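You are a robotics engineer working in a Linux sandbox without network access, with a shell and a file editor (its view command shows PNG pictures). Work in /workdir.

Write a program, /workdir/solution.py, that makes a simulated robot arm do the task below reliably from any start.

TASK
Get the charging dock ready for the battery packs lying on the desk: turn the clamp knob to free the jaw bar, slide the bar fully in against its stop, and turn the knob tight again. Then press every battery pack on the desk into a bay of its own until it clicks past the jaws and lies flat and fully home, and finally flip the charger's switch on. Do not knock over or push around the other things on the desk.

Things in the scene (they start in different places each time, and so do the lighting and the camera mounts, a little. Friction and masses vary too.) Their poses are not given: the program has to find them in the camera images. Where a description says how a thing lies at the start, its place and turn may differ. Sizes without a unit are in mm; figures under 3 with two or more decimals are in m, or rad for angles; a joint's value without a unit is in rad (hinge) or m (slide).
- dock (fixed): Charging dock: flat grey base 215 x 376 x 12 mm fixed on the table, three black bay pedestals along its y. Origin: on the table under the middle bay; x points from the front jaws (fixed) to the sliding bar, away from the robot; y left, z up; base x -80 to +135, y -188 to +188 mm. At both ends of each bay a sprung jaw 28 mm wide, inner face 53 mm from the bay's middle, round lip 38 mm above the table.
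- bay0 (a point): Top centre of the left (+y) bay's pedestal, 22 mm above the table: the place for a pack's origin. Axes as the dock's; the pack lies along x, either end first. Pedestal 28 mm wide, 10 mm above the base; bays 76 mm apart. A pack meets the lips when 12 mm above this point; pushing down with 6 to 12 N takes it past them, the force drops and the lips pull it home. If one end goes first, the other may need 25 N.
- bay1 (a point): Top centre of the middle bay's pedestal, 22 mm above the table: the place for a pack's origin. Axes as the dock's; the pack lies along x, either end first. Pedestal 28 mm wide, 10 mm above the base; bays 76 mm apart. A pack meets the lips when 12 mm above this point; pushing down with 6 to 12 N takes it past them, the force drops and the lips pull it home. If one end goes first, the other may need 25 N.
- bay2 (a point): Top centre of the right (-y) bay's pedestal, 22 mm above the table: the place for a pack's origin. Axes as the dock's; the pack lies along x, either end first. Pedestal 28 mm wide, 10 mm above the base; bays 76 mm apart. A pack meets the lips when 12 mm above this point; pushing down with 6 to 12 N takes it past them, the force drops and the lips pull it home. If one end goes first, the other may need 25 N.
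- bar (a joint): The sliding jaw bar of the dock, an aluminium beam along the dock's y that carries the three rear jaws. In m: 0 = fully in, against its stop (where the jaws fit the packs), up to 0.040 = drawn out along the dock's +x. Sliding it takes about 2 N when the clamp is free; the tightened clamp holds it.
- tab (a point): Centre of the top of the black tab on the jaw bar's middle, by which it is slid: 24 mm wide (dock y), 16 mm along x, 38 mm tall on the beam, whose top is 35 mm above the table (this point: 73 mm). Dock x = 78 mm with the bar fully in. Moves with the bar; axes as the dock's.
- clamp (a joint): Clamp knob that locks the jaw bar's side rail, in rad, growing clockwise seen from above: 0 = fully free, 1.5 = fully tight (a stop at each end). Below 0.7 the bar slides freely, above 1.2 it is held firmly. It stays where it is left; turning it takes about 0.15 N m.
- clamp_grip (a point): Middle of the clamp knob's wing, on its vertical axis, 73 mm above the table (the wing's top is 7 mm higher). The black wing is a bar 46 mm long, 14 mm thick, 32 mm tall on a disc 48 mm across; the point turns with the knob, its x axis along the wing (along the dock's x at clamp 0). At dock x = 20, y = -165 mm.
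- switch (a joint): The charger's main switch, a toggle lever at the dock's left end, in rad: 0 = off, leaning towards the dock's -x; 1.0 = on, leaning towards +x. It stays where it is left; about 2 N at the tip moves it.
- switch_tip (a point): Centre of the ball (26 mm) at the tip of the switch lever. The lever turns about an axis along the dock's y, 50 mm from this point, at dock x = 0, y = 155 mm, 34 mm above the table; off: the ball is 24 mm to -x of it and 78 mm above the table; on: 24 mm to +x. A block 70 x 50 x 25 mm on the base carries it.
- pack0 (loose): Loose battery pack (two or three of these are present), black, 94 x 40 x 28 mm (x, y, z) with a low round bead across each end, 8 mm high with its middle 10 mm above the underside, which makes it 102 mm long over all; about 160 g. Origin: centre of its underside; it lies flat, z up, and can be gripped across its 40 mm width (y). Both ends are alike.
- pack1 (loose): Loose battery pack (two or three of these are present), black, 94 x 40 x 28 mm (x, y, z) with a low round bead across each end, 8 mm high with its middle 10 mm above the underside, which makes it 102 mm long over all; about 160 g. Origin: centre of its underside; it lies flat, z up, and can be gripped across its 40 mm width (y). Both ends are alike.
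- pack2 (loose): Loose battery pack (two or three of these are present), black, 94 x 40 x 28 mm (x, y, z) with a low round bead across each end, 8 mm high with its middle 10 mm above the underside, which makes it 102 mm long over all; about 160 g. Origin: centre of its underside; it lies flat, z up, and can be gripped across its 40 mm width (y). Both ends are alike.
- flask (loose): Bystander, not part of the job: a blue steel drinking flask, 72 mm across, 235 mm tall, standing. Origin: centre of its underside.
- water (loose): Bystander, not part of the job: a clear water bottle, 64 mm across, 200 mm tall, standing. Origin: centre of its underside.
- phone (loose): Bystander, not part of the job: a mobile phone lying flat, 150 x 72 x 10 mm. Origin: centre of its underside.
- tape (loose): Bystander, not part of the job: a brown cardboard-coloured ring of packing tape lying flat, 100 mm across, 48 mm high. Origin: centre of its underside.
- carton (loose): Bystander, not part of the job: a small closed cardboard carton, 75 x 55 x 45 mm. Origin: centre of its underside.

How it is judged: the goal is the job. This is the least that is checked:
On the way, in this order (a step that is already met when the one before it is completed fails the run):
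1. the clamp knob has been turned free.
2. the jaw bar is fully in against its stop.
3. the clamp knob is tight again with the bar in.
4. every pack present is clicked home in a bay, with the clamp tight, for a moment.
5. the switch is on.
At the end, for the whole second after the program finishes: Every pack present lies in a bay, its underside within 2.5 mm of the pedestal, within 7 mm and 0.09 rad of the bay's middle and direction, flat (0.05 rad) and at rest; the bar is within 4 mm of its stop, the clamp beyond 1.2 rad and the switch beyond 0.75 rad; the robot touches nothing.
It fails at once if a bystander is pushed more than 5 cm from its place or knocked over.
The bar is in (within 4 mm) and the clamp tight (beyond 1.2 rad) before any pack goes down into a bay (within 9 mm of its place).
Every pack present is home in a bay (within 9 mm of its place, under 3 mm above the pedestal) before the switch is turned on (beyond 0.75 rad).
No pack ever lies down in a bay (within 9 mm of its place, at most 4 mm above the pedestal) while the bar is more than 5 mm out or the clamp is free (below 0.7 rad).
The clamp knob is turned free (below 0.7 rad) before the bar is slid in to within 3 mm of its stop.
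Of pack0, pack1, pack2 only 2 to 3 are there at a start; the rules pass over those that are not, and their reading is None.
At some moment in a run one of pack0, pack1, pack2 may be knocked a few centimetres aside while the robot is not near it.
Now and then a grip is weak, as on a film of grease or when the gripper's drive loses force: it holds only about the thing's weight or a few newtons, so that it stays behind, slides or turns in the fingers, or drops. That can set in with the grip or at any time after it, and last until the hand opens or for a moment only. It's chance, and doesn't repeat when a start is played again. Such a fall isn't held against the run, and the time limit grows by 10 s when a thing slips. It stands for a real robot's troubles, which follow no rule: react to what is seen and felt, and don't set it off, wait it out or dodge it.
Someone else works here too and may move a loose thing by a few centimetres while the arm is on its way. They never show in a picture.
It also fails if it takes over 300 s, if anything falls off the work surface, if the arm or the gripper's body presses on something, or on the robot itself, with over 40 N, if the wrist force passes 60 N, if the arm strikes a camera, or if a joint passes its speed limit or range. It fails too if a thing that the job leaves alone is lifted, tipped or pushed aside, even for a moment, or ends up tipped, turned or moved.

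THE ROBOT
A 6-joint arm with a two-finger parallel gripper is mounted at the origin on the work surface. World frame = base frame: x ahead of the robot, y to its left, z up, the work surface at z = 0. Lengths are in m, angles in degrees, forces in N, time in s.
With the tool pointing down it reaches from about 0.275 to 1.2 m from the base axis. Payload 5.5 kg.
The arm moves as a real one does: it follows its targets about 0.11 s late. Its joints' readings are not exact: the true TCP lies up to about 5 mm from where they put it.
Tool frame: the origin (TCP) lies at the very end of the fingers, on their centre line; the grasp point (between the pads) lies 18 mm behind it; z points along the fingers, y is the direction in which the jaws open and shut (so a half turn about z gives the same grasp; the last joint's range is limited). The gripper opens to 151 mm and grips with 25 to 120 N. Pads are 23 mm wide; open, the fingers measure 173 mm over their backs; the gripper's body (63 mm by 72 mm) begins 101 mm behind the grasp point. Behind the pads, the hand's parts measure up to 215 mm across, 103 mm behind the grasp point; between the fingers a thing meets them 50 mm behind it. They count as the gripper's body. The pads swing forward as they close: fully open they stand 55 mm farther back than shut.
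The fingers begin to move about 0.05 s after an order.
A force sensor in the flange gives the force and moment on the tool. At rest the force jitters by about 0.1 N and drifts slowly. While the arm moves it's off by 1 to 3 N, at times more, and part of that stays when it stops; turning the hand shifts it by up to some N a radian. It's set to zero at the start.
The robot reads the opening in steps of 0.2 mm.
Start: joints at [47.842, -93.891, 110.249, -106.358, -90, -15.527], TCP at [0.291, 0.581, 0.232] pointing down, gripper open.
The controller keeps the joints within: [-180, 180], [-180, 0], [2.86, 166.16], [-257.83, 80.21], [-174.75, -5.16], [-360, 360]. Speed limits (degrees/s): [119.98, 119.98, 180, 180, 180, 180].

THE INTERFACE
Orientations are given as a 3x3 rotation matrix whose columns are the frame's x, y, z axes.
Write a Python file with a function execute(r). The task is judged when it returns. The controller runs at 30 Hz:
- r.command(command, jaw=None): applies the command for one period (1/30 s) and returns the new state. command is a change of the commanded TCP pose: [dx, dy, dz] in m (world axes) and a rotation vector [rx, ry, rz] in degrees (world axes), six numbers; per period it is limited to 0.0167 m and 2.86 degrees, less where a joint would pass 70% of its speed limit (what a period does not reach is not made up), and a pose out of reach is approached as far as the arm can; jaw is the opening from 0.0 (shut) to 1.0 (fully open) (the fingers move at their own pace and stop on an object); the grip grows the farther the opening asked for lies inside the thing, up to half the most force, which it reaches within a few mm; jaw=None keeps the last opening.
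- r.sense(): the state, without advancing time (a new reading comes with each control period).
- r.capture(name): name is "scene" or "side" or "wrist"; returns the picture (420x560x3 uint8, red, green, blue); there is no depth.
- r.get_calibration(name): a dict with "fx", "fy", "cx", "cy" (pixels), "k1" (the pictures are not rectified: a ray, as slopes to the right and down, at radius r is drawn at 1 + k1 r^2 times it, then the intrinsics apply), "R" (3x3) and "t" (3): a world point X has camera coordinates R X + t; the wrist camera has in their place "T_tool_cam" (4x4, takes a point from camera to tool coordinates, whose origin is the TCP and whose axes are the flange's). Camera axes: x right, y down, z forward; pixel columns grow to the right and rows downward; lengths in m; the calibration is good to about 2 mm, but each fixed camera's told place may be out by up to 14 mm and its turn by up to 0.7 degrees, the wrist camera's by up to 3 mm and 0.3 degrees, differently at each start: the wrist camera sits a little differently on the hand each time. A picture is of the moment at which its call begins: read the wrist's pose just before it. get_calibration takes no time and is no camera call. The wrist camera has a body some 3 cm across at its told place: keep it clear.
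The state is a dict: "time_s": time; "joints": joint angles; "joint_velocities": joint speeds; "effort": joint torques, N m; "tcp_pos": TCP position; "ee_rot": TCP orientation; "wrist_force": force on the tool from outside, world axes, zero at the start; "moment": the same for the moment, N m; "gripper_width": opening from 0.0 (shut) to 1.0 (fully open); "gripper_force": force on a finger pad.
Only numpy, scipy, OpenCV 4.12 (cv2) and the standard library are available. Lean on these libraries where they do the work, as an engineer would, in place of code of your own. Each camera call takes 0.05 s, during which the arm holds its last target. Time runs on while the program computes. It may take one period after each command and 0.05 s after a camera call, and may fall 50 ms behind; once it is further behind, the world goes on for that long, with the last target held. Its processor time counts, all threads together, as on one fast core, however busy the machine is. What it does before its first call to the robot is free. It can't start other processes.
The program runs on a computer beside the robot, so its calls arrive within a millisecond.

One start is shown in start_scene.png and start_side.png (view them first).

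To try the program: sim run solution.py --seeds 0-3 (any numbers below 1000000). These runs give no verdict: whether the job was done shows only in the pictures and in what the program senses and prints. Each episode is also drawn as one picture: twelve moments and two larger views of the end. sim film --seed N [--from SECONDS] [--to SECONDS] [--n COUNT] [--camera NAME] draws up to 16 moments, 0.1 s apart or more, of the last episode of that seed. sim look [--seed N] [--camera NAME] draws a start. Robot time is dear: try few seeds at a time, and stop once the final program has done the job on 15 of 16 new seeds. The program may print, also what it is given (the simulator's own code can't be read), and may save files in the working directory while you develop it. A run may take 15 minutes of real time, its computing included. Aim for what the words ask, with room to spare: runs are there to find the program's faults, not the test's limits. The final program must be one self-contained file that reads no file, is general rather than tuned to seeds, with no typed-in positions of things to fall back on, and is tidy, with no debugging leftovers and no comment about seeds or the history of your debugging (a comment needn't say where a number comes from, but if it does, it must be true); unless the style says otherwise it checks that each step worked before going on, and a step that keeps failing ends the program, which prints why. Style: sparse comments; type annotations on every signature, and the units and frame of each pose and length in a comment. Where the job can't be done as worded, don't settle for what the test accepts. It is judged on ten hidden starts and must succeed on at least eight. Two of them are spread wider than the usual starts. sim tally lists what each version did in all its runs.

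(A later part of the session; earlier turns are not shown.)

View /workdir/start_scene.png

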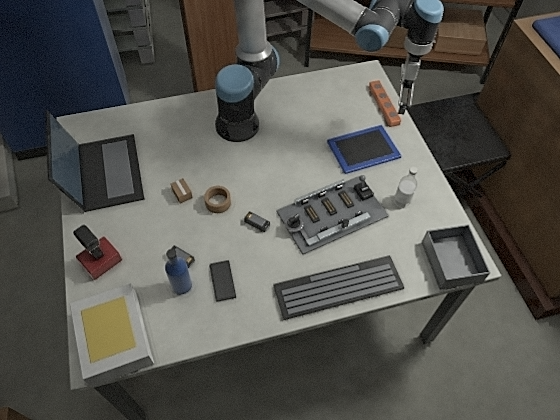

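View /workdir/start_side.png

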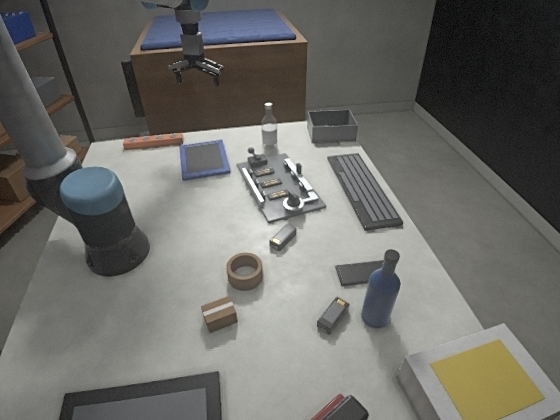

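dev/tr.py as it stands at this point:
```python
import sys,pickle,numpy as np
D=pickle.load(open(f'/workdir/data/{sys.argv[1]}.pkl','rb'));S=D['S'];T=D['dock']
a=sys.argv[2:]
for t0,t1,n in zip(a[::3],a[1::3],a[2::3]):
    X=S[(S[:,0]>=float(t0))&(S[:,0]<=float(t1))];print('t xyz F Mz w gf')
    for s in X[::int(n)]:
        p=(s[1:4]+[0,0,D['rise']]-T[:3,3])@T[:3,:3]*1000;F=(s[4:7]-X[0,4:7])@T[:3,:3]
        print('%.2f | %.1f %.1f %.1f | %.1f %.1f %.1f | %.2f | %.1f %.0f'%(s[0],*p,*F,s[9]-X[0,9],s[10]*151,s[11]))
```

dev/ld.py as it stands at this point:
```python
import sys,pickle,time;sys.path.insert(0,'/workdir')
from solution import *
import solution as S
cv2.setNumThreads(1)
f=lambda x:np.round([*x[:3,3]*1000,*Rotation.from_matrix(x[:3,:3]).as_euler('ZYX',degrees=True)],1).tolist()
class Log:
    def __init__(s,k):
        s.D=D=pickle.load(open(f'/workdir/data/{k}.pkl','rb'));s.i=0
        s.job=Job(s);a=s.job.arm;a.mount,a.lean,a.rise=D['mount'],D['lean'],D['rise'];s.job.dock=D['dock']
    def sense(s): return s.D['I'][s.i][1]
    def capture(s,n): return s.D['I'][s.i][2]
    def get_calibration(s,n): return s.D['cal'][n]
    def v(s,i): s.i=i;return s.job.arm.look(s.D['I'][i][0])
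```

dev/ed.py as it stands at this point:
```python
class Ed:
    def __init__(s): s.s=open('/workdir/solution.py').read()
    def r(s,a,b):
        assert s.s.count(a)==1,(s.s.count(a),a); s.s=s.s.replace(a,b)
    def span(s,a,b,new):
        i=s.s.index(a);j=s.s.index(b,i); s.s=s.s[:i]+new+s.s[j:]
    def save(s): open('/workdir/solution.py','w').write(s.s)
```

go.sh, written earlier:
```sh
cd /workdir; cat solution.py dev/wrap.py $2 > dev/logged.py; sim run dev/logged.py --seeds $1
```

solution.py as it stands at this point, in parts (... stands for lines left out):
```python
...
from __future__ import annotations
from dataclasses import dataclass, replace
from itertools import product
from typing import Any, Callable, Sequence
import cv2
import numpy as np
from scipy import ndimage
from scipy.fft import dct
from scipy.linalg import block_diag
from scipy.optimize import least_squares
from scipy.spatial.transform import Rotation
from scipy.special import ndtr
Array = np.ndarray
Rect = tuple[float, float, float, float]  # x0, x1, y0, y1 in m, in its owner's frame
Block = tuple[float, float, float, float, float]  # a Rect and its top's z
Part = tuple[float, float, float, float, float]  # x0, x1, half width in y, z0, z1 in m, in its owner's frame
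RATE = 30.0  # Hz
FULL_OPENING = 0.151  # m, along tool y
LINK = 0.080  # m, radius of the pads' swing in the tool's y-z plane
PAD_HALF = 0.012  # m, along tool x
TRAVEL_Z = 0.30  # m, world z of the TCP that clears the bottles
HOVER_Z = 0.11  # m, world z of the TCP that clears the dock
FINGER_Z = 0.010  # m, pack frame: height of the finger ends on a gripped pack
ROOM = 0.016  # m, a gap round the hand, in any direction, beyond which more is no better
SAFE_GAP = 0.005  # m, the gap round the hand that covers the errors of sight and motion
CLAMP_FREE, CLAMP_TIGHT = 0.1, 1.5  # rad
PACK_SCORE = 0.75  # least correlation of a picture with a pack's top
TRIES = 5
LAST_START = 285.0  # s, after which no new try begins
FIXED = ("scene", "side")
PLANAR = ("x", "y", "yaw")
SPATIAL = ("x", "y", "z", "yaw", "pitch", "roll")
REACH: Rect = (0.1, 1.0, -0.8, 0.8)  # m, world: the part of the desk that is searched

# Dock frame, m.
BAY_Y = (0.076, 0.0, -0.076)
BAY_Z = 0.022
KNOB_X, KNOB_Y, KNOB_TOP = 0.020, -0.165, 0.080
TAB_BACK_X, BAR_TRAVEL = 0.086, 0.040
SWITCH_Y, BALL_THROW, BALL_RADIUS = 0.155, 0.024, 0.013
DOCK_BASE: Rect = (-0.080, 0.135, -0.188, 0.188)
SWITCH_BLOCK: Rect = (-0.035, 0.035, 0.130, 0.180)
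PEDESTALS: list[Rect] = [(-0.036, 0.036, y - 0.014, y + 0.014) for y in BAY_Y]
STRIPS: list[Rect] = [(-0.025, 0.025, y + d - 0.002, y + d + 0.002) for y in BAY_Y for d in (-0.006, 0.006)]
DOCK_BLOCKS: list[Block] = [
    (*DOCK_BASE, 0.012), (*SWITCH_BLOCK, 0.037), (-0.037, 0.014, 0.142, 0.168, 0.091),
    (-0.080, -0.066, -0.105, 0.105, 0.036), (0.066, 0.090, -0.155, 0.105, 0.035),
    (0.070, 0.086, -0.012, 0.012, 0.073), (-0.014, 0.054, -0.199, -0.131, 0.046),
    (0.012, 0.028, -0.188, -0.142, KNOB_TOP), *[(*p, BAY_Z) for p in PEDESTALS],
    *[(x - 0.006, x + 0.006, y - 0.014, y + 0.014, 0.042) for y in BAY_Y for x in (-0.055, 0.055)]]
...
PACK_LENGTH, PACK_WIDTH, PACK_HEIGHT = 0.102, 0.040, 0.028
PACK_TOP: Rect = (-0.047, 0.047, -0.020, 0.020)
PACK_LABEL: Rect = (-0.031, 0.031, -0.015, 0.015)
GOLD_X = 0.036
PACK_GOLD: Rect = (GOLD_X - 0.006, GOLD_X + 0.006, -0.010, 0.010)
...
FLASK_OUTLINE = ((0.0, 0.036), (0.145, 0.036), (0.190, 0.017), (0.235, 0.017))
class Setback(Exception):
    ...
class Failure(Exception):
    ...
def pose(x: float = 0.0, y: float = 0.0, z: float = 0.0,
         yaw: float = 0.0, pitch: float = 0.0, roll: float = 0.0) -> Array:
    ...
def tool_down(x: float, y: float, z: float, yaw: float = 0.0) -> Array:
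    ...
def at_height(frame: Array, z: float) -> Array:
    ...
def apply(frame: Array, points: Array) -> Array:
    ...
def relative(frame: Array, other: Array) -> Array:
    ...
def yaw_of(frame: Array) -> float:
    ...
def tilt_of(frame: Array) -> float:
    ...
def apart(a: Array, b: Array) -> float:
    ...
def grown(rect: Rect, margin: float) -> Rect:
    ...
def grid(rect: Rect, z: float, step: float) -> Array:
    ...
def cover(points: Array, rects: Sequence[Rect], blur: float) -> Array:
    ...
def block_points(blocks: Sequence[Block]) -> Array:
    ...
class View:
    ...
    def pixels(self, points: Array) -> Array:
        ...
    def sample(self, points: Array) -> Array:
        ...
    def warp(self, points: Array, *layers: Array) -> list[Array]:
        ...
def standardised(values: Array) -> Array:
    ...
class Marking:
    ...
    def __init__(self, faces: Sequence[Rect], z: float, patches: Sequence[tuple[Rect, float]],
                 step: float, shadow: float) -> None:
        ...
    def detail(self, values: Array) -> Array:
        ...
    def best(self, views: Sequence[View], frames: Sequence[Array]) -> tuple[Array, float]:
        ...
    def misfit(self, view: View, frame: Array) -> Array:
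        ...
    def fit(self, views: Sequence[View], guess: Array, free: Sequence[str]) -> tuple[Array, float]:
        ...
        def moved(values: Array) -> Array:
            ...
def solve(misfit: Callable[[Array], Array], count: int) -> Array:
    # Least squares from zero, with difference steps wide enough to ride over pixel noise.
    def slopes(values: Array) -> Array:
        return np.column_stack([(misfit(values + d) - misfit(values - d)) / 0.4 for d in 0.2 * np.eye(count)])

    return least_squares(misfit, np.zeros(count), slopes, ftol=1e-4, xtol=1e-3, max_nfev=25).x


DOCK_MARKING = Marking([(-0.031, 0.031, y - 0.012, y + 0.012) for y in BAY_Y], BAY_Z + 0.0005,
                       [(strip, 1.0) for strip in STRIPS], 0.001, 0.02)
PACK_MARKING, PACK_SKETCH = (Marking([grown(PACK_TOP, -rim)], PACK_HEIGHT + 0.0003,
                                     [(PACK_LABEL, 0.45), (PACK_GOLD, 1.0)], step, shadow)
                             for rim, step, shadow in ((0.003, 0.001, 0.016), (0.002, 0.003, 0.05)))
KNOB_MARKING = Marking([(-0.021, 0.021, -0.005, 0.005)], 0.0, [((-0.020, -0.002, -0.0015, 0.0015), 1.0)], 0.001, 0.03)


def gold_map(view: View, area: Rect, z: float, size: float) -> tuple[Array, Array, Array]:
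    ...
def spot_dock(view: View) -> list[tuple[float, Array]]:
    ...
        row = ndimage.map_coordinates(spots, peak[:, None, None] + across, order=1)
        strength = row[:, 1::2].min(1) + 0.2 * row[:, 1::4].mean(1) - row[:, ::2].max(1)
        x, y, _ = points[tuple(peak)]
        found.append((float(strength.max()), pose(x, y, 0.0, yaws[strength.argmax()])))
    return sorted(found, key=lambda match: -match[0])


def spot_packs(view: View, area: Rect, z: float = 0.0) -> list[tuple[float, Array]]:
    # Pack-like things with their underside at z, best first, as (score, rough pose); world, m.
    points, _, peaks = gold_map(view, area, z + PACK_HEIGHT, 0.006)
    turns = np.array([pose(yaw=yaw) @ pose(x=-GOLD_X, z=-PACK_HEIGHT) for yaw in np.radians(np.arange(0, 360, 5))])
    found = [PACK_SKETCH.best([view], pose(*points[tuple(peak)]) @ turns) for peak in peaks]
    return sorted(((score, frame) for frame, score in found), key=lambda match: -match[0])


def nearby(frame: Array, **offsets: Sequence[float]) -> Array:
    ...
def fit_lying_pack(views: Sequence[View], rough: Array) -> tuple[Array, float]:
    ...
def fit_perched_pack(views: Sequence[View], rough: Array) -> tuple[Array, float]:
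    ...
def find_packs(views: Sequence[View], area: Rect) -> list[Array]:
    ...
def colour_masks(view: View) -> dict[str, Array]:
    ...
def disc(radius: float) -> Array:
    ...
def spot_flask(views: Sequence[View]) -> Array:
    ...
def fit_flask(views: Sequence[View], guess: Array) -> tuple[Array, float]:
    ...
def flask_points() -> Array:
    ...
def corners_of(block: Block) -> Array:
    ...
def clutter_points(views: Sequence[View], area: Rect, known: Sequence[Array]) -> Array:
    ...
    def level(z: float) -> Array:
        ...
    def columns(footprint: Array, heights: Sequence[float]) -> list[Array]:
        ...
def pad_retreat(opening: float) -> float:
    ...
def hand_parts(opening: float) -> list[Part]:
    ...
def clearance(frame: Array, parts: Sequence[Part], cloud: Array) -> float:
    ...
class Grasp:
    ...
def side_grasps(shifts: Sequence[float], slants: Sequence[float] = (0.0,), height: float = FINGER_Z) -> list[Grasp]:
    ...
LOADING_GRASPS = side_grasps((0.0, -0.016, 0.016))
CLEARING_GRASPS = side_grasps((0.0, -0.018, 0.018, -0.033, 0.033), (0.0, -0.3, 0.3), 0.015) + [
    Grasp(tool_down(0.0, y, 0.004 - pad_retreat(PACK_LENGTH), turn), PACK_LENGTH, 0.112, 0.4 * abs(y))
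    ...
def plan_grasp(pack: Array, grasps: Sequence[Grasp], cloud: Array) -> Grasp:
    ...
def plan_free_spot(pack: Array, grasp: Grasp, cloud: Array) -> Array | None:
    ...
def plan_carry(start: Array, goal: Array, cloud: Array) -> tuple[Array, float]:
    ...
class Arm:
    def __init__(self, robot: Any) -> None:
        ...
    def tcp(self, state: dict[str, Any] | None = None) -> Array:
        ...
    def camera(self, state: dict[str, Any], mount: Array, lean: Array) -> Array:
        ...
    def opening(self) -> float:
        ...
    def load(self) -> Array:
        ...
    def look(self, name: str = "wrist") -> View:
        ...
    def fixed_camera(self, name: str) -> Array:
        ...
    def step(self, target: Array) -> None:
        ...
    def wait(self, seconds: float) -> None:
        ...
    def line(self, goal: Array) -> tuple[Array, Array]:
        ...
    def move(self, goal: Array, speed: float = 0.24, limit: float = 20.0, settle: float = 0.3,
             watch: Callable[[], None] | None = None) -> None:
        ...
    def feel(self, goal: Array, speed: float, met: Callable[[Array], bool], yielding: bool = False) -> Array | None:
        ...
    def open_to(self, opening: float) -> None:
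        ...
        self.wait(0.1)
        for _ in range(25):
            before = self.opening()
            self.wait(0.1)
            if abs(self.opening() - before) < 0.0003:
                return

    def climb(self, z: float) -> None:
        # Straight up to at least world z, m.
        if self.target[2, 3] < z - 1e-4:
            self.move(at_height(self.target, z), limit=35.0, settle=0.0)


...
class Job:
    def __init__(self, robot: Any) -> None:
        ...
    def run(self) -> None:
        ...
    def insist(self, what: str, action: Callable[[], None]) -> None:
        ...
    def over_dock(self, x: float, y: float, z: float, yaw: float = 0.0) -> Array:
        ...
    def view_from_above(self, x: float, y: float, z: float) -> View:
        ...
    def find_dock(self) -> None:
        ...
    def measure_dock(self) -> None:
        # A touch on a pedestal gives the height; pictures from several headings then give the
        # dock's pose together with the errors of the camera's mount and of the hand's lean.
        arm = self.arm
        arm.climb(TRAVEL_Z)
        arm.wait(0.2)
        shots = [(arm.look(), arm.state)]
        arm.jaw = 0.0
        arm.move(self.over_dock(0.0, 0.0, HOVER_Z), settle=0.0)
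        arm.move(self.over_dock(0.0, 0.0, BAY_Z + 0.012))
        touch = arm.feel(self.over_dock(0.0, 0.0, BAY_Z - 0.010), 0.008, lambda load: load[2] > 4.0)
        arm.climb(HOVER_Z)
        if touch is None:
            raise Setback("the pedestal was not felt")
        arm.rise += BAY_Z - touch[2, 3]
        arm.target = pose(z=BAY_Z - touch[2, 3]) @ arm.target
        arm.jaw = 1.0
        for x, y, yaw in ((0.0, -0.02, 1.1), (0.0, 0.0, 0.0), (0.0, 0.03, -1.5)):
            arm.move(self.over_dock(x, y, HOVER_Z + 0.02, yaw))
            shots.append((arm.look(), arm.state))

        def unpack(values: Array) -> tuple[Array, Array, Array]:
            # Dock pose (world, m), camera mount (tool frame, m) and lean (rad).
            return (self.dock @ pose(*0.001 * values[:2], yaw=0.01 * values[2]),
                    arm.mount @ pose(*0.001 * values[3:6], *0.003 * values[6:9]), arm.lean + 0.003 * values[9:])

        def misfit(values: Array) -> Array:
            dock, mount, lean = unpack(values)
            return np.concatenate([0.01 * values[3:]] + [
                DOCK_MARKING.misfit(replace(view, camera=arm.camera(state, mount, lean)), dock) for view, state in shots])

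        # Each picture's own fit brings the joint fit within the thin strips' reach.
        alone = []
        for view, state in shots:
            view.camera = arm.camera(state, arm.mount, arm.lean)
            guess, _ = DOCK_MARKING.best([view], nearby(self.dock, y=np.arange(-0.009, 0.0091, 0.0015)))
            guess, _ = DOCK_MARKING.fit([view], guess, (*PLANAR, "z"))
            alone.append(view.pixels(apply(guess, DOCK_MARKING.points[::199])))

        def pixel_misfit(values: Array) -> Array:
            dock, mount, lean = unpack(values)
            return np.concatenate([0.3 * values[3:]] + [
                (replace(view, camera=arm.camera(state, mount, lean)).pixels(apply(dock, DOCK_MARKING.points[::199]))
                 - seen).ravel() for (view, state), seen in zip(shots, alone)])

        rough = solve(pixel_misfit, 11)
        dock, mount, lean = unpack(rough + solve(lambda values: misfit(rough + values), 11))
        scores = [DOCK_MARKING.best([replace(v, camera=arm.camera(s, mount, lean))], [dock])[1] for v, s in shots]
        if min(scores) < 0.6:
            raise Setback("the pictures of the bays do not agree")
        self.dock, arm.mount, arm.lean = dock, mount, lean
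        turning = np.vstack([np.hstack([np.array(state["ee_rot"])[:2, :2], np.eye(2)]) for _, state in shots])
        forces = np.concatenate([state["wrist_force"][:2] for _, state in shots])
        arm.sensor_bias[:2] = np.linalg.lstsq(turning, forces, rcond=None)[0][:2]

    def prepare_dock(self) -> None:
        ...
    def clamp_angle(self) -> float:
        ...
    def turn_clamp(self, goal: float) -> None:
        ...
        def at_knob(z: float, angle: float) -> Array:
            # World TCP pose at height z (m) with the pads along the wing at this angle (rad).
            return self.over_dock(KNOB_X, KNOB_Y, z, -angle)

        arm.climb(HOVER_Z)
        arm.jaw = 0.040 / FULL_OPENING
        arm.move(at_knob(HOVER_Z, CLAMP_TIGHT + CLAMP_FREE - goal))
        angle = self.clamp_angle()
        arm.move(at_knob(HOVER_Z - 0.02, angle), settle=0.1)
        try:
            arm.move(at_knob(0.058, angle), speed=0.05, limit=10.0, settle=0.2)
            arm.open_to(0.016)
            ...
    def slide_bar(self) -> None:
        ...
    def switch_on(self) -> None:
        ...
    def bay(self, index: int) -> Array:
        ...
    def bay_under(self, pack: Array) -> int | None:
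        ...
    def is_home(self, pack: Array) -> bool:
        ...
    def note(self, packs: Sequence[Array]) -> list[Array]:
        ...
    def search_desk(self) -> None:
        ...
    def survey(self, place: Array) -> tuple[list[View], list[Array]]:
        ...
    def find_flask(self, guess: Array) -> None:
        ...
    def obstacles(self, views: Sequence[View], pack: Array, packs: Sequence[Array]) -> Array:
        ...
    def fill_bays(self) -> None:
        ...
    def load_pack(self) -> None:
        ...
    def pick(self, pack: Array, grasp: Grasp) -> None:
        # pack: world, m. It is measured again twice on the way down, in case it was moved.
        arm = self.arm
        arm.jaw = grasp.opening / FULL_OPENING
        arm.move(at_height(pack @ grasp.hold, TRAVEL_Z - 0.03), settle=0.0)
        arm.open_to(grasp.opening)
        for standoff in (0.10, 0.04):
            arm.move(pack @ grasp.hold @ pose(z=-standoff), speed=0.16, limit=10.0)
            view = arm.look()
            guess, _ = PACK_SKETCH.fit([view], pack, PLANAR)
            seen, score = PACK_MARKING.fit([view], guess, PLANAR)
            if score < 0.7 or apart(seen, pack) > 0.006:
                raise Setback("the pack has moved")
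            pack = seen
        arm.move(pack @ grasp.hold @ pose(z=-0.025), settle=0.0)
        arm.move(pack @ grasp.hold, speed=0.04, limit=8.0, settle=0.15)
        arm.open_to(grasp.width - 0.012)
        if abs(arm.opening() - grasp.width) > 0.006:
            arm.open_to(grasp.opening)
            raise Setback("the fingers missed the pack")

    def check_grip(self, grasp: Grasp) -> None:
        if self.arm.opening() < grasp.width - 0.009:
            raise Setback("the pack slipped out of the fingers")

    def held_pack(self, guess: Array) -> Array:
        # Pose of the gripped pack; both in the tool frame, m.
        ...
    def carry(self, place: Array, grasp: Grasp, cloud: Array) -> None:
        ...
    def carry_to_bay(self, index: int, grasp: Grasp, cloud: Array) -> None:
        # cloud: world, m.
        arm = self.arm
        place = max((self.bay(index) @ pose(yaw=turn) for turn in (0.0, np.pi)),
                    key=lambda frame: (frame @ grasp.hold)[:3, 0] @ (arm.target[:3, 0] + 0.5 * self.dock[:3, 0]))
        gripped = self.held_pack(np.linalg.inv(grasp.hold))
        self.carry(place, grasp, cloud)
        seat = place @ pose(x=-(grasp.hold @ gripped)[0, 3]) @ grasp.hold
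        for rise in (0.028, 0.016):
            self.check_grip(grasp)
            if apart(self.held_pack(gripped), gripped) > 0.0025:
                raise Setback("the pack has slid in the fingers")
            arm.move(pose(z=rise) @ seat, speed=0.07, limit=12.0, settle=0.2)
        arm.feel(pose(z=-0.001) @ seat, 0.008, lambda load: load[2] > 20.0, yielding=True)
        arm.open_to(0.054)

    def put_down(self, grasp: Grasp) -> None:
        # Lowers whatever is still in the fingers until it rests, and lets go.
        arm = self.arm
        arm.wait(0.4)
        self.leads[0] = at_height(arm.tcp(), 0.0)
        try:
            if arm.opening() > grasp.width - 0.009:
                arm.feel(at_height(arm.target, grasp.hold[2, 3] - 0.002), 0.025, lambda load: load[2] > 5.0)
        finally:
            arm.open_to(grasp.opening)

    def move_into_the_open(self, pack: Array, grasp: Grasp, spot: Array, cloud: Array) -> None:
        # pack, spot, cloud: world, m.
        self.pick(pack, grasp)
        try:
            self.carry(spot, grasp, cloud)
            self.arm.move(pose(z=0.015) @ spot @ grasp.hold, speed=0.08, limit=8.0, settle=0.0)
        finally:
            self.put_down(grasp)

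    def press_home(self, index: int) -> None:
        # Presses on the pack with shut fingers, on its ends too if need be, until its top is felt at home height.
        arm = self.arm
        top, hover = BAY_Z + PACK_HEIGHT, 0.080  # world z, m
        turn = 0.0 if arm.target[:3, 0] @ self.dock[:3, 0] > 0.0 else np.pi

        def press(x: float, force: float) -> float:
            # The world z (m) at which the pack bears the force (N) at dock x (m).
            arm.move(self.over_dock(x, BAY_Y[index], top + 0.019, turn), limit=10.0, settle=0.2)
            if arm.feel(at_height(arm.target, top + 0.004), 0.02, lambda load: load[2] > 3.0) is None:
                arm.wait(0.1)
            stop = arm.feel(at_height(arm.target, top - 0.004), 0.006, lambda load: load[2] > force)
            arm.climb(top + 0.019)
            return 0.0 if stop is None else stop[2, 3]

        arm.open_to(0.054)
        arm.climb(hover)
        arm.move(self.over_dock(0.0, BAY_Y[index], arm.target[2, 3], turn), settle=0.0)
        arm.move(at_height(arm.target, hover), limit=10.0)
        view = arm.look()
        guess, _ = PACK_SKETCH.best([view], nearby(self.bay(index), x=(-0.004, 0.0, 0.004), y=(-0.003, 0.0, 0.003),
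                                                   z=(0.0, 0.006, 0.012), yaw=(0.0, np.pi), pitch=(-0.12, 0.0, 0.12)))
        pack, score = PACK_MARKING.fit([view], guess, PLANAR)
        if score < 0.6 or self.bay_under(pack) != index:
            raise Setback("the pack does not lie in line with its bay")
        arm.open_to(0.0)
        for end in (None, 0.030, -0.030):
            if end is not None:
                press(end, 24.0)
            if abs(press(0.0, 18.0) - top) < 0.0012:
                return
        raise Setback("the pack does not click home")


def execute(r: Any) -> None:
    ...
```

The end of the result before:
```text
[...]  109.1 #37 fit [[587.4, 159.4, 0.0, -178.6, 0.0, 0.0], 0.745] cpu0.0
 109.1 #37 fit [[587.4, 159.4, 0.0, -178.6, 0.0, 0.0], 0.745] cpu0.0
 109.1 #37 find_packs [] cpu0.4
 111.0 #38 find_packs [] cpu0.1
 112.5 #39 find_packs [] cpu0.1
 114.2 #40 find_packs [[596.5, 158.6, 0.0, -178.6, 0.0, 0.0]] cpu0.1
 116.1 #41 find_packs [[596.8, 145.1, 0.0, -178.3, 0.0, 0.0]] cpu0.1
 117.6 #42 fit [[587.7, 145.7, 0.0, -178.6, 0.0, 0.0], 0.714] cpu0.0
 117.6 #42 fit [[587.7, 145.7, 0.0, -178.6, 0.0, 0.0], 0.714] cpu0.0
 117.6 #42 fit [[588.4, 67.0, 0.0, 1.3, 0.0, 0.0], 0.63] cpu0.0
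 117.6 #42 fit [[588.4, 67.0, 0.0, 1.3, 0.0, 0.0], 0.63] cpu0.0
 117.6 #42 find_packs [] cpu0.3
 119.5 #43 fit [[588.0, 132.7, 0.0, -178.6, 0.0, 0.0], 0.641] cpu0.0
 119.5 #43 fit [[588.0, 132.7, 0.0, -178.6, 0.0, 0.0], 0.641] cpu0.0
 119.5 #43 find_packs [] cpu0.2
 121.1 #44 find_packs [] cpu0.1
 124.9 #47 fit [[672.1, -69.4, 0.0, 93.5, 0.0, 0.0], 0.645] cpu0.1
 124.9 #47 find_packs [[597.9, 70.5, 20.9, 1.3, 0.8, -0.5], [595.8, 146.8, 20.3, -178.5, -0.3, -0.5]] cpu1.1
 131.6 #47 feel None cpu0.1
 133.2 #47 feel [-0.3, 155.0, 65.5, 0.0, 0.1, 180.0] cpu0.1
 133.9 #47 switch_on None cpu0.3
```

```bash
cd /workdir/dev; export OPENBLAS_NUM_THREADS=1; cat > pk.py <<'E'
import sys,pickle,numpy as np
for k in sys.argv[1:]:
    D=pickle.load(open(f'/workdir/data/{k}.pkl','rb'));S=D['S']
    from scipy.ndimage import median_filter,maximum_filter1d
    F=np.linalg.norm(S[:,4:7]-median_filter(S[:,4:7],(61,1)),axis=1)
    print(k,[(round(float(S[i,0]),1),int(F[i])) for i in np.nonzero((F>14)&(F==maximum_filter1d(F,31)))[0]])
E
python3 pk.py 22496 59832 90679 93148; python3 tr.py 22496 104.6 106.2 3; python3 tr.py 59832 78.5 85 8
python3 - <<'E'
from ld import *
for k in '22496 59832 90679 93148 76967'.split():
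    L=Log(k);T=[];Fa=[]
    for i,(n,st,_) in enumerate(L.D['I']):
        if n!='wrist' or st['tcp_pos'][2]<.29: continue
        v=L.v(i);pts,sp,pk=gold_map(v,REACH,.028,.006)
        for s,r in spot_packs(v,REACH)[:6]:
            if s<.45: continue
            g=apply(r,np.array([GOLD_X,0,0]));val=sp.flat[np.linalg.norm(pts[...,:2]-g[:2],axis=-1).argmin()]
            p,s2=fit_lying_pack([v],r)
            if s2>.55 and apart(p,L.job.dock)>.12:(T if s2>.75 else Fa).append((val,s,s2))
    print(k,len(T),np.min(T,0).round(3),np.median(T,0).round(3),np.round(Fa,3).tolist())
E
```

```text
22496 [(6.7, 31), (16.2, 31), (19.8, 18), (26.2, 14), (30.0, 28), (33.9, 15), (55.2, 23), (61.6, 34), (66.3, 29), (78.9, 24), (85.8, 33), (90.4, 28), (104.9, 25), (119.5, 25), (127.0, 33), (131.6, 27)]
59832 [(6.8, 31), (16.2, 36), (19.9, 17), (26.3, 14), (30.0, 26), (33.9, 16), (56.8, 25), (63.7, 35), (68.2, 28), (78.7, 22), (97.3, 27), (108.1, 30), (115.7, 32), (120.3, 29)]
90679 [(6.3, 35), (15.7, 32), (19.2, 20), (25.7, 14), (29.5, 34), (33.2, 15), (40.5, 14), (56.7, 22), (63.9, 44), (68.5, 34), (78.9, 22), (85.7, 41), (90.3, 33), (100.8, 22), (108.9, 39)]
93148 [(6.7, 29), (16.9, 31), (20.6, 17), (30.8, 27), (34.6, 15), (58.4, 22), (65.0, 33), (69.6, 27), (80.2, 37), (83.7, 61), (94.5, 23), (101.5, 35), (106.1, 27)]
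t xyz F Mz w gf
104.60 | -48.7 -595.2 10.4 | 0.0 0.0 0.0 | 0.00 | 56.0 0
104.70 | -48.8 -595.2 7.9 | -0.6 -0.1 0.5 | -0.01 | 56.0 0
104.80 | -48.7 -595.2 7.5 | -0.2 0.3 1.0 | 0.00 | 56.0 0
104.90 | -48.7 -595.3 7.4 | 0.1 0.1 0.7 | -0.01 | 44.3 0
105.00 | -48.6 -595.5 7.9 | -5.7 4.7 15.2 | 0.03 | 37.6 59
105.22 | -48.6 -595.5 7.8 | 0.3 -0.2 -0.5 | -0.00 | 39.2 24
105.32 | -48.8 -595.2 8.6 | 0.3 -0.6 -0.6 | 0.00 | 39.8 4
105.42 | -49.0 -595.0 15.2 | -0.4 -0.5 -0.9 | -0.01 | 39.8 3
105.52 | -48.9 -595.1 28.3 | 0.1 0.0 -0.7 | -0.00 | 37.6 0
105.62 | -48.6 -595.4 44.8 | 0.2 0.0 3.7 | 0.00 | 28.1 0
105.72 | -48.3 -595.8 51.7 | -0.1 0.5 1.5 | -0.01 | 28.1 0
105.82 | -48.5 -595.4 52.2 | 0.2 0.4 0.5 | -0.02 | 28.1 0
105.92 | -48.6 -595.3 52.1 | 0.3 0.3 0.7 | -0.00 | 28.1 0
106.02 | -48.7 -595.3 52.1 | 0.2 0.5 0.4 | -0.01 | 29.4 0
106.12 | -48.7 -595.3 52.1 | 0.1 0.5 0.7 | -0.02 | 44.9 0
t xyz F Mz w gf
78.51 | -204.0 -404.3 7.5 | 0.0 0.0 0.0 | 0.00 | 56.0 0
78.78 | -203.8 -404.6 7.9 | -3.1 6.1 14.4 | -0.02 | 37.6 59
79.14 | -204.1 -403.9 14.8 | 0.6 -0.0 -3.9 | 0.02 | 37.4 61
79.41 | -204.0 -404.3 56.7 | -0.7 0.7 -2.2 | 0.01 | 37.4 61
79.67 | -203.8 -404.6 92.1 | 0.7 -0.1 -0.4 | 0.01 | 36.5 67
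79.94 | -199.3 -393.9 94.8 | -0.3 -1.0 -1.9 | -0.01 | 36.5 67
80.21 | -180.3 -352.3 94.8 | -0.3 -0.8 -2.3 | 0.00 | 36.5 67
80.47 | -149.7 -284.9 94.8 | 0.6 -0.6 -1.3 | 0.00 | 36.5 67
80.74 | -113.1 -203.9 94.8 | -0.6 0.2 -1.6 | -0.01 | 36.5 67
81.01 | -76.9 -123.7 94.8 | 0.2 -0.8 -1.6 | 0.01 | 36.5 67
81.28 | -47.7 -58.6 94.8 | 0.2 -0.5 -2.1 | -0.00 | 36.5 67
81.54 | -30.5 -20.3 94.8 | 0.3 1.1 -1.6 | 0.01 | 36.5 67
81.81 | -24.6 -11.4 94.7 | -0.2 -0.5 -2.2 | 0.02 | 36.5 67
82.08 | -7.9 -3.6 94.8 | -1.8 1.1 -2.1 | -0.02 | 36.5 67
82.39 | -0.2 0.0 94.7 | -3.1 0.7 -2.0 | -0.03 | 36.5 67
82.66 | -0.2 0.0 94.7 | -3.1 0.6 -1.9 | -0.03 | 36.5 67
82.92 | -0.1 0.0 93.1 | -2.8 0.6 -1.7 | -0.01 | 36.5 67
83.19 | -0.2 0.0 86.5 | -2.6 0.9 -2.0 | -0.01 | 36.5 67
83.46 | -0.2 0.0 79.9 | -3.0 0.3 -2.1 | -0.02 | 36.5 67
83.72 | -0.2 0.0 73.3 | -2.4 0.5 -1.8 | -0.01 | 36.5 67
83.99 | -0.2 0.0 66.6 | -2.7 0.8 -1.5 | -0.01 | 36.5 67
84.26 | -0.2 0.0 60.0 | -2.9 1.1 -1.6 | -0.01 | 36.5 67
84.53 | -0.2 0.0 53.4 | -2.2 0.7 -1.9 | -0.01 | 36.5 67
84.79 | 0.2 -0.1 47.7 | -3.6 0.4 2.7 | -0.02 | 36.5 67
22496 25 [0.156 0.503 0.813] [0.182 0.839 0.948] []
59832 18 [0.129 0.59  0.863] [0.145 0.792 0.931] [[0.119, 0.602, 0.653]]
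90679 22 [0.151 0.454 0.762] [0.188 0.815 0.946] [[0.193, 0.637, 0.685], [0.19, 0.633, 0.685]]
93148 13 [0.17  0.73  0.785] [0.186 0.822 0.864] [[0.024, 0.525, 0.687]]
76967 11 [0.169 0.659 0.902] [0.181 0.856 0.958] [[0.018, 0.667, 0.686]]
```

```bash
cd /workdir/dev; python3 - <<'E'
from ed import Ed
e=Ed()
e.r("BAY_Z + 0.0005,","BAY_Z + 0.0012,")
e.r("PACK_HEIGHT + 0.0003,","PACK_HEIGHT,")
e.r("points, _, peaks = gold_map(view, area, z + PACK_HEIGHT, 0.006)","points, spots, peaks = gold_map(view, area, PACK_HEIGHT, 0.006)")
e.r("def spot_packs(view: View, area: Rect, z: float = 0.0)","def spot_packs(view: View, area: Rect)")
e.r("# Pack-like things with their underside at z, best first","# Pack-like things, taken to lie on the desk, best first")
e.r("@ turns) for peak in peaks]","@ turns)\n             for peak in peaks if spots[tuple(peak)] > 0.045]")
e.r("    def climb(",'''    def grip(self, width: float) -> bool:
        # Closes gradually on a thing of this width (m, along tool y); tells whether it is firmly held.
        self.open_to(width + 0.003)
        for opening in np.linspace(width + 0.003, width - 0.010, 20):
            self.jaw = opening / FULL_OPENING
            self.step(self.target)
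        self.wait(0.15)
        return abs(self.opening() - width) < 0.007 and self.state["gripper_force"] > FIRM_GRIP

    def climb(''')
e.r("TRIES = 5","FIRM_GRIP = 15.0  # N on a pad\nTRIES = 6")
e.span("            arm.open_to(0.016)","            brisk =",'''            if not arm.grip(WING_THICKNESS):
                raise Setback("the knob's wing is not firmly gripped")
''')
e.r("TAB_BACK_X, BAR_TRAVEL =","WING_THICKNESS = 0.014\nTAB_BACK_X, BAR_TRAVEL =")
e.r("BAY_Z + 0.012))","BAY_Z + 0.010))")
e.r("BAY_Z - 0.010), 0.008,","BAY_Z - 0.010), 0.005,")
e.span("        arm.open_to(grasp.width - 0.012)","    def check_grip",'''        if not arm.grip(grasp.width):
            arm.open_to(grasp.opening)
            raise Setback("the pack is not firmly gripped")

''')
e.r('''        arm.feel(pose(z=-0.001) @ seat, 0.008, lambda load: load[2] > 20.0, yielding=True)
''','''        if arm.feel(pose(z=0.002) @ seat, 0.008, lambda load: load[2] > 22.0, yielding=True) is None:
            arm.feel(pose(z=-0.003) @ arm.target, 0.003, lambda load: load[2] > 8.0, yielding=True)
''')
e.r("0.002), 0.025, lambda load: load[2] > 5.0)","0.003), 0.010, lambda load: load[2] > 4.0)")
e.r("pose(z=0.015) @ spot","pose(z=0.012) @ spot")
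e.r('''            if arm.feel(at_height(arm.target, top + 0.004), 0.02, lambda load: load[2] > 3.0) is None:
                arm.wait(0.1)
            stop = arm.feel(at_height(arm.target, top - 0.004), 0.006,''','''            arm.feel(at_height(arm.target, top + 0.002), 0.011, lambda load: load[2] > 3.0)
            stop = arm.feel(at_height(arm.target, top - 0.004), 0.004,''')
e.r("press(0.0, 18.0)","press(0.0, 15.0)")
e.r('''        pack, score = PACK_MARKING.fit([view], guess, PLANAR)
        if score < 0.6 or self.bay_under(pack) != index:''','''        pack, score = PACK_MARKING.fit([view], guess, (*PLANAR, "z", "pitch"))
        offset = relative(self.bay(index), pack)  # one picture tells its y and heading well, its x and z roughly
        if score < 0.6 or abs(offset[0, 3]) > 0.012 or abs(offset[1, 3]) > 0.0052 or abs(offset[1, 0]) > 0.07:''')
e.save()
E
cat > drop.py <<'E'

_carry=Job.carry
_n=[0]
def _c(self,place,grasp,cloud):
    key=len(self.seated)
    if key>=_n[0] and grasp.width<.05:
        _n[0]=key+1
        rs=np.random.RandomState(int(abs(self.dock[0,3])*1e3)+key);d=rs.uniform(0.01,.16)
        cg=self.check_grip
        def w(g):
            if apart(self.arm.tcp(),place)<d and self.arm.jaw<.25 and not w.n: w.n=1;print('DROP',round(self.arm.state['time_s'],1),_f(relative(self.dock,self.arm.tcp())))
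            if w.n:
                w.n+=1;self.arm.jaw=(.0415 if w.n<9 else .03)/.151
            cg(g)
        w.n=0;self.check_grip=w
        try: _carry(self,place,grasp,cloud);self.arm.jaw=.2;self.arm.wait(.3)
        finally: del self.check_grip
    else: _carry(self,place,grasp,cloud)
Job.carry=_c
E
cd ..; time sh dev/go.sh 5-8 dev/drop.py
```

```text
seed 5: stopped at 260.62 s: the program stopped with an error, or used up its computing time (260.62 s, 16.64 s of it while the program computed)
  peaks (forces smoothed over 0.04 s; joint_speed as a share of its limit): {'wrist_N': 59.73, 'joint_speed': 0.56}; upsets: ['pack2 knocked at 62.4 s']
  printed:
    Traceback (most recent call last):
      File "/workdir/dev/logged.py", line 1175, in execute
        _pk.dump(dict(cal=cal,S=np.array(R.S),I=R.I,E=R.E,dock=j.dock,mount=j.arm.mount,lean=j.arm.lean,rise=j.arm.rise),open(f'data/{k}.pkl','wb'))
        ~~~~~~~~^^^^^^^^^^^^^^^^^^^^^^^^^^^^^^^^^^^^^^^^^^^^^^^^^^^^^^^^^^^^^^^^^^^^^^^^^^^^^^^^^^^^^^^^^^^^^^^^^^^^^^^^^^^^^^^^^^^^^^^^^^^^^^^^^^^^
    OSError: [Errno 27] File too large
    62 s, trying to put a pack in its bay: the hand met something on its way
    97 s, trying to put a pack in its bay: the pack is not firmly gripped
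    DROP 113.1 [48.4, -43.9, 113.3, 26.1, 0.0, -180.0]
    114 s, trying to put a pack in its bay: the pack slipped out of the fingers
    137 s, trying to put a pack in its bay: the hand met something on its way
    168 s, trying to fill the bays: 2 of 3 packs are seen to be home
    187 s, trying to fill the bays: 2 of 3 packs are seen to be home
    205 s, trying to fill the bays: 2 of 3 packs are seen to be home
    223 s, trying to fill the bays: 2 of 3 packs are seen to be home
    241 s, trying to fill the bays: 2 of 3 packs are seen to be home
    259 s, trying to fill the bays: 2 of 3 packs are seen to be home
    Stopped: could not fill the bays: 2 of 3 packs are seen to be home.
    log 29386
seed 6: ran (191.23 s, 10.63 s of it while the program computed)
  peaks (forces smoothed over 0.04 s; joint_speed as a share of its limit): {'wrist_N': 55.74, 'joint_speed': 0.55}; upsets: ['pack0 knocked at 21.8 s']
  printed:
    DROP 60.5 [23.7, -135.3, 120.4, -14.7, 0.0, -180.0]
    62 s, trying to put a pack in its bay: the pack slipped out of the fingers
    DROP 99.0 [34.4, -31.4, 113.4, -174.9, -0.0, 180.0]
    100 s, trying to put a pack in its bay: the pack slipped out of the fingers
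    128 s, trying to put a pack in its bay: the hand met something on its way
    140 s, trying to put a pack in its bay: the hand met something on its way
    153 s, trying to put a pack in its bay: the hand met something on its way
    164 s, trying to put a pack in its bay: the pack is not firmly gripped
    177 s, trying to put a pack in its bay: the hand met something on its way
    190 s, trying to put a pack in its bay: the hand met something on its way
    Stopped: could not put a pack in its bay: the hand met something on its way.
    log 93803
seed 7: ran (156.95 s, 7.43 s of it while the program computed)
  peaks (forces smoothed over 0.04 s; joint_speed as a share of its limit): {'wrist_N': 40.24, 'joint_speed': 0.58}; upsets: ['pack1 knocked at 33.3 s']
  printed:
    DROP 60.6 [13.6, -166.3, 120.3, 24.9, 0.0, -180.0]
    62 s, trying to put a pack in its bay: the pack slipped out of the fingers
    84 s, trying to put a pack in its bay: the hand met something on its way
    108 s, trying to put a pack in its bay: the hand met something on its way
    117 s, trying to put a pack in its bay: the hand met something on its way
    127 s, trying to put a pack in its bay: the hand met something on its way
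    136 s, trying to put a pack in its bay: the hand met something on its way
    146 s, trying to put a pack in its bay: the hand met something on its way
    155 s, trying to put a pack in its bay: the hand met something on its way
    Stopped: could not put a pack in its bay: the hand met something on its way.
    log 61900
seed 8: stopped at 59.41 s: the force at the wrist passed 60 N (59.41 s, 2.33 s of it while the program computed)
  peaks (forces smoothed over 0.04 s; joint_speed as a share of its limit): {'wrist_N': 61.22, 'joint_speed': 0.46}; upsets: ['pack2 knocked at 17.2 s', 'pack0 was moved 16 mm at 54.4 s']
  printed:
    Exception ignored in: <_io.TextIOWrapper mode='rw' encoding='UTF-8'>
    Traceback (most recent call last):
    BrokenPipeError: [Errno 32] Broken pipe
seed 5 drawn, picture: /workdir/pics/film_18_5.png
seed 6 drawn, picture: /workdir/pics/film_18_6.png
seed 7 drawn, picture: /workdir/pics/film_18_7.png
seed 8 drawn, picture: /workdir/pics/film_18_8.png
4 run

real	8m10.599s
user	0m0.038s
sys	0m0.012s
```

```bash
cd /workdir; for k in 29386 93803 61900; do echo == $k; awk '$1>48 && $1<146' data/$k.txt | grep -v -e 'obstacles' -e flask -e 'feel None' -e 'press_home' -e ' fit ' | cut -c1-170; done; python3 dev/pk.py 93803 61900; sim film --seed 8 --from 57.5 --to 59.4 --n 8 --camera wrist; sim film --seed 5 --from 60 --to 62.5 --n 8 --camera wrist
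```

```text
== 29386
  48.3 #13 find_packs [[475.7, -362.8, 0.0, 63.6, 0.0, 0.0], [666.2, -164.2, 0.0, 84.5, 0.0, 0.0], [510.5, -71.0, 0.0, 52.9, 0.0, 0.0]] cpu1.8
  53.8 #16 find_packs [[512.9, -70.7, 0.0, 53.1, 0.0, 0.0], [477.0, -362.9, 0.0, 63.8, 0.0, 0.0], [666.8, -162.5, 0.0, 83.0, 0.0, 0.0]] cpu0.9
  53.8 #16 plan_grasp ('G', [0.0, 0.0, 7.5, 0.0, 0.0, 180.0], 0.056, 0.016) cpu0.0
  60.2 #18 pick None cpu0.4
  60.2 #19 held_pack [0.2, 0.1, 7.5, 0.1, 0.0, 180.0] cpu0.0
  60.2 #19 plan_carry [[0.5212, -0.0051], 0.113] cpu0.0
  61.6 #19 feel [-0.2, -288.7, 7.9, 57.2, 0.0, -180.0] cpu0.0
  61.9 #19 put_down None cpu0.0
  66.8 #22 find_packs [[476.9, -363.1, 0.0, 63.8, 0.0, 0.0], [513.1, -71.0, 0.0, 53.1, 0.0, 0.0], [679.7, -187.6, 0.0, 83.0, 0.0, 0.0]] cpu0.8
  66.8 #22 plan_grasp ('G', [0.0, 0.0, 7.5, 0.0, 0.0, 180.0], 0.056, 0.016) cpu0.0
  73.0 #24 pick None cpu0.3
  73.0 #25 held_pack [0.2, 0.1, 7.5, 0.1, 0.0, 180.0] cpu0.0
  73.0 #25 plan_carry [[0.5213, -0.0052], 0.113] cpu0.0
  75.9 #26 held_pack [0.1, 0.4, 7.5, -0.3, 0.0, 180.0] cpu0.1
  77.0 #27 held_pack [0.1, 0.6, 7.5, 0.2, 0.0, 180.0] cpu0.1
  80.1 #27 feel [-0.5, -76.1, 30.2, -0.0, 0.0, 180.0] cpu0.0
  85.3 #28 feel [0.1, -76.0, 50.0, 0.0, -0.0, 180.0] cpu0.0
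  89.8 #31 find_packs [[679.4, -188.0, 0.0, 83.2, 0.0, 0.0], [478.0, -361.4, 0.0, 63.8, 0.0, 0.0], [520.4, 146.2, 0.0, -4.0, 0.0, 0.0]] cpu1.2
  89.8 #31 plan_grasp ('G', [0.0, 0.0, 7.5, 0.0, 0.0, 180.0], 0.056, 0.016) cpu0.0
 102.8 #36 find_packs [[679.5, -187.8, 0.0, 84.0, 0.0, 0.0], [528.4, 138.4, 24.3, -5.3, -1.1, -1.6], [477.1, -361.8, 0.0, 64.2, 0.0, 0.0]] cpu0.9
 102.8 #36 plan_grasp ('G', [0.0, 0.0, 7.5, 0.0, 0.0, 180.0], 0.056, 0.016) cpu0.0
 109.7 #38 pick None cpu0.3
 109.7 #39 held_pack [0.2, 0.4, 7.5, -0.1, 0.0, -180.0] cpu0.0
 109.7 #39 plan_carry [[0.6881, 0.0539], 0.106] cpu0.1
 114.2 #39 put_down None cpu0.0
 118.4 #42 find_packs [[529.6, 139.0, 22.1, -4.3, 2.5, -1.6]] cpu0.7
 123.8 #45 find_packs [[475.0, -361.6, 0.0, 63.5, 0.0, 0.0]] cpu0.4
 123.8 #45 plan_grasp ('G', [0.0, 0.0, 7.5, 0.0, 0.0, 180.0], 0.056, 0.016) cpu0.0
 130.3 #47 pick None cpu0.3
 130.3 #48 held_pack [0.1, 0.2, 7.5, -0.1, 0.0, 180.0] cpu0.0
 130.3 #48 plan_carry [[0.3855, 0.0472], 0.083] cpu0.0
 134.6 #49 held_pack [-0.0, 0.6, 7.5, 0.2, 0.0, -180.0] cpu0.1
 135.3 #50 held_pack [0.1, 0.4, 7.5, -0.5, 0.0, 180.0] cpu0.0
 136.6 #50 feel [-0.1, 0.1, 57.2, 0.0, -0.0, -180.0] cpu0.0
 136.9 #50 put_down None cpu0.0
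 141.2 #53 find_packs [[530.2, 139.1, 22.4, -4.0, 1.5, -1.7], [534.4, 214.3, 32.5, -4.5, 2.8, -4.0]] cpu1.9
== 93803
  51.8 #16 find_packs [[585.8, -374.2, 0.0, 19.7, 0.0, 0.0], [532.6, -271.7, 0.0, 119.2, 0.0, 0.0], [403.9, -172.9, 0.0, 134.8, 0.0, 0.0]] cpu0.5
  51.8 #16 plan_grasp ('G', [0.0, 0.0, 7.5, 180.0, 0.0, 180.0], 0.056, 0.016) cpu0.0
  58.1 #18 pick None cpu0.3
  58.1 #19 held_pack [0.4, 0.4, 7.5, 179.8, 0.0, 180.0] cpu0.1
  58.1 #19 plan_carry [[0.532, -0.2319], 0.113] cpu0.0
  62.0 #19 put_down None cpu0.0
  66.1 #22 find_packs [[448.4, -6.1, 24.0, 170.2, 6.0, -4.7], [405.2, -172.7, 0.0, 134.8, 0.0, 0.0]] cpu0.9
  66.1 #22 plan_grasp ('G', [16.0, 0.0, 7.5, 180.0, 0.0, 180.0], 0.048, 0.0059) cpu0.1
  72.0 #24 pick None cpu0.3
  72.0 #25 held_pack [16.2, 0.5, 7.5, 180.0, 0.0, 180.0] cpu0.0
  72.0 #25 plan_carry [[0.4501, 0.0002], 0.068] cpu0.0
  73.2 #26 held_pack [16.3, 0.5, 7.5, 180.0, 0.0, 180.0] cpu0.0
  73.8 #27 held_pack [16.3, 0.5, 7.5, 179.9, 0.0, 180.0] cpu0.0
  77.1 #27 feel [-17.8, -75.8, 29.0, 0.0, 0.1, -180.0] cpu0.0
  82.4 #28 feel [0.1, -76.1, 50.0, 0.0, -0.0, 180.0] cpu0.0
  87.2 #31 find_packs [[585.6, -374.2, 0.0, 19.7, 0.0, 0.0], [403.5, -173.7, 0.0, 135.1, 0.0, 0.0]] cpu0.4
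  87.2 #31 plan_grasp ('G', [0.0, 0.0, 7.5, 180.0, 0.0, 180.0], 0.056, 0.016) cpu0.0
  95.8 #33 pick None cpu0.4
  95.8 #34 held_pack [0.4, 0.5, 7.5, 179.9, 0.0, 180.0] cpu0.1
  95.8 #34 plan_carry [[0.6009, -0.0655], 0.106] cpu0.1
 100.5 #34 put_down None cpu0.0
 107.6 #37 find_packs [[456.6, 85.9, 23.4, -3.9, -0.1, 1.1], [451.5, 7.5, 22.9, 176.8, -0.5, -0.0], [404.6, -173.3, 0.0, 134.8, 0.0, 0.0]] cpu1.7
 115.1 #38 feel [0.1, -0.0, 50.0, 0.0, -0.0, 180.0] cpu0.0
 119.8 #41 find_packs [[454.8, 84.2, 23.3, -3.5, 0.5, -0.3], [449.9, 6.5, 23.2, 177.0, -0.6, 0.5], [404.0, -172.8, 0.0, 134.7, 0.0, 0.0]] cpu1.1
 119.8 #41 plan_grasp ('G', [0.0, 0.0, 7.5, 180.0, 0.0, 180.0], 0.048, 0.0136) cpu0.0
 126.0 #43 pick None cpu0.3
 126.0 #44 held_pack [0.3, 0.4, 7.5, 179.9, 0.0, 180.0] cpu0.1
 126.0 #44 plan_carry [[0.3515, -0.0873], 0.085] cpu0.0
 127.3 #44 feel [-38.7, -258.4, 8.0, -42.1, -0.0, 180.0] cpu0.0
 127.6 #44 put_down None cpu0.0
 132.2 #47 find_packs [[449.8, 6.5, 23.3, 176.9, -0.7, 0.6], [403.7, -173.2, 0.0, 134.8, 0.0, 0.0], [454.7, 84.4, 23.0, -3.5, 0.5, -0.2]] cpu1.0
 132.2 #47 plan_grasp ('G', [0.0, 0.0, 7.5, 180.0, 0.0, 180.0], 0.048, 0.0141) cpu0.0
 138.6 #49 pick None cpu0.2
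 138.6 #50 held_pack [0.4, 0.4, 7.5, 179.9, 0.0, 180.0] cpu0.1
 138.6 #50 plan_carry [[0.323, -0.0936], 0.085] cpu0.0
 139.8 #50 feel [-39.0, -258.8, 8.0, -42.1, -0.0, 180.0] cpu0.0
 140.1 #50 put_down None cpu0.0
 144.8 #53 find_packs [[449.9, 6.3, 23.4, 176.8, -0.5, 0.9], [454.8, 84.4, 22.9, -3.6, 0.3, -0.2], [403.4, -173.7, 0.0, 134.9, 0.0, 0.0]] cpu1.3
 144.8 #53 plan_grasp ('G', [0.0, 0.0, 7.5, 180.0, 0.0, 180.0], 0.048, 0.0146) cpu0.0
== 61900
  51.3 #16 find_packs [[585.2, -375.2, 0.0, -112.3, 0.0, 0.0], [495.4, -385.1, 0.0, 143.9, 0.0, 0.0], [456.8, -258.6, 0.0, 101.1, 0.0, 0.0]] cpu0.6
  51.3 #16 plan_grasp ('G', [0.0, 0.0, 7.5, 180.0, 0.0, 180.0], 0.056, 0.016) cpu0.0
  57.9 #18 pick None cpu0.3
  57.9 #19 held_pack [0.4, 0.2, 7.5, 179.9, 0.0, 180.0] cpu0.0
  57.9 #19 plan_carry [[0.5759, -0.2631], 0.113] cpu0.0
  61.7 #19 put_down None cpu0.0
  65.9 #22 find_packs [[457.9, -258.9, 0.0, 99.5, 0.0, 0.0], [496.1, -386.0, 0.0, 143.5, 0.0, 0.0]] cpu0.8
  70.6 #25 find_packs [[495.1, -385.2, 0.0, 143.8, 0.0, 0.0], [456.3, -258.5, 0.0, 101.0, 0.0, 0.0]] cpu0.7
  70.6 #25 plan_grasp ('G', [0.0, 0.0, 7.5, 180.0, 0.0, 180.0], 0.056, 0.016) cpu0.0
  76.7 #27 pick None cpu0.3
  76.7 #28 held_pack [0.4, 0.1, 7.5, 179.9, 0.0, 180.0] cpu0.1
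  76.7 #28 plan_carry [[0.4907, -0.1876], 0.113] cpu0.0
  79.8 #29 held_pack [0.9, 0.3, 7.5, 180.0, 0.0, 180.0] cpu0.0
  84.2 #29 feel [-0.3, -76.0, 60.9, 0.0, 0.0, -180.0] cpu0.1
  84.5 #29 put_down None cpu0.1
  88.7 #32 find_packs [[457.7, -258.4, 0.0, 100.8, 0.0, 0.0]] cpu0.9
  93.1 #35 find_packs [[456.3, -258.5, 0.0, 101.1, 0.0, 0.0]] cpu0.4
  93.1 #35 plan_grasp ('G', [0.0, 0.0, 7.5, 180.0, 0.0, 180.0], 0.056, 0.016) cpu0.0
  99.7 #37 pick None cpu0.4
  99.7 #38 held_pack [0.4, 0.5, 7.5, -179.2, 0.0, 180.0] cpu0.1
  99.7 #38 plan_carry [[0.5117, -0.1243], 0.113] cpu0.1
 103.2 #39 held_pack [0.8, 0.3, 7.5, -179.7, 0.0, 180.0] cpu0.0
 107.3 #39 feel [-0.3, -76.0, 60.3, -0.0, 0.0, -180.0] cpu0.1
 107.6 #39 put_down None cpu0.1
 111.9 #42 find_packs [[564.1, 8.8, 48.5, 171.4, 2.6, 27.6]] cpu0.8
 111.9 #42 plan_grasp ('G', [0.0, 0.0, 7.5, 180.0, 0.0, 180.0], 0.056, 0.016) cpu0.2
 121.3 #47 find_packs [[564.0, 8.6, 48.4, 171.2, 2.3, 27.4]] cpu0.9
 121.3 #47 plan_grasp ('G', [0.0, 0.0, 7.5, 180.0, 0.0, 180.0], 0.056, 0.016) cpu0.2
 130.9 #52 find_packs [[564.0, 8.6, 48.3, 171.1, 2.3, 27.1]] cpu0.6
 130.9 #52 plan_grasp ('G', [0.0, 0.0, 7.5, 180.0, 0.0, 180.0], 0.056, 0.016) cpu0.1
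 140.3 #57 find_packs [[563.8, 8.7, 48.2, 170.7, 2.1, 26.8]] cpu0.8
 140.3 #57 plan_grasp ('G', [0.0, 0.0, 7.5, 180.0, 0.0, 180.0], 0.056, 0.016) cpu0.1
93803 [(7.1, 21), (27.0, 14), (42.0, 14), (57.7, 21), (82.2, 23), (95.5, 15), (115.0, 23), (125.6, 32), (127.2, 56), (138.2, 32), (139.7, 55), (150.8, 32), (152.3, 57), (163.5, 33), (175.1, 32), (176.6, 57), (187.7, 32), (189.2, 57)]
61900 [(7.3, 17), (42.2, 14), (57.5, 14), (76.3, 22), (80.8, 42), (99.3, 29), (104.2, 43), (116.4, 37), (126.0, 37), (135.4, 44), (145.1, 42), (154.8, 41)]
picture: /workdir/pics/part_0_8.png
picture: /workdir/pics/part_1_5.png
```

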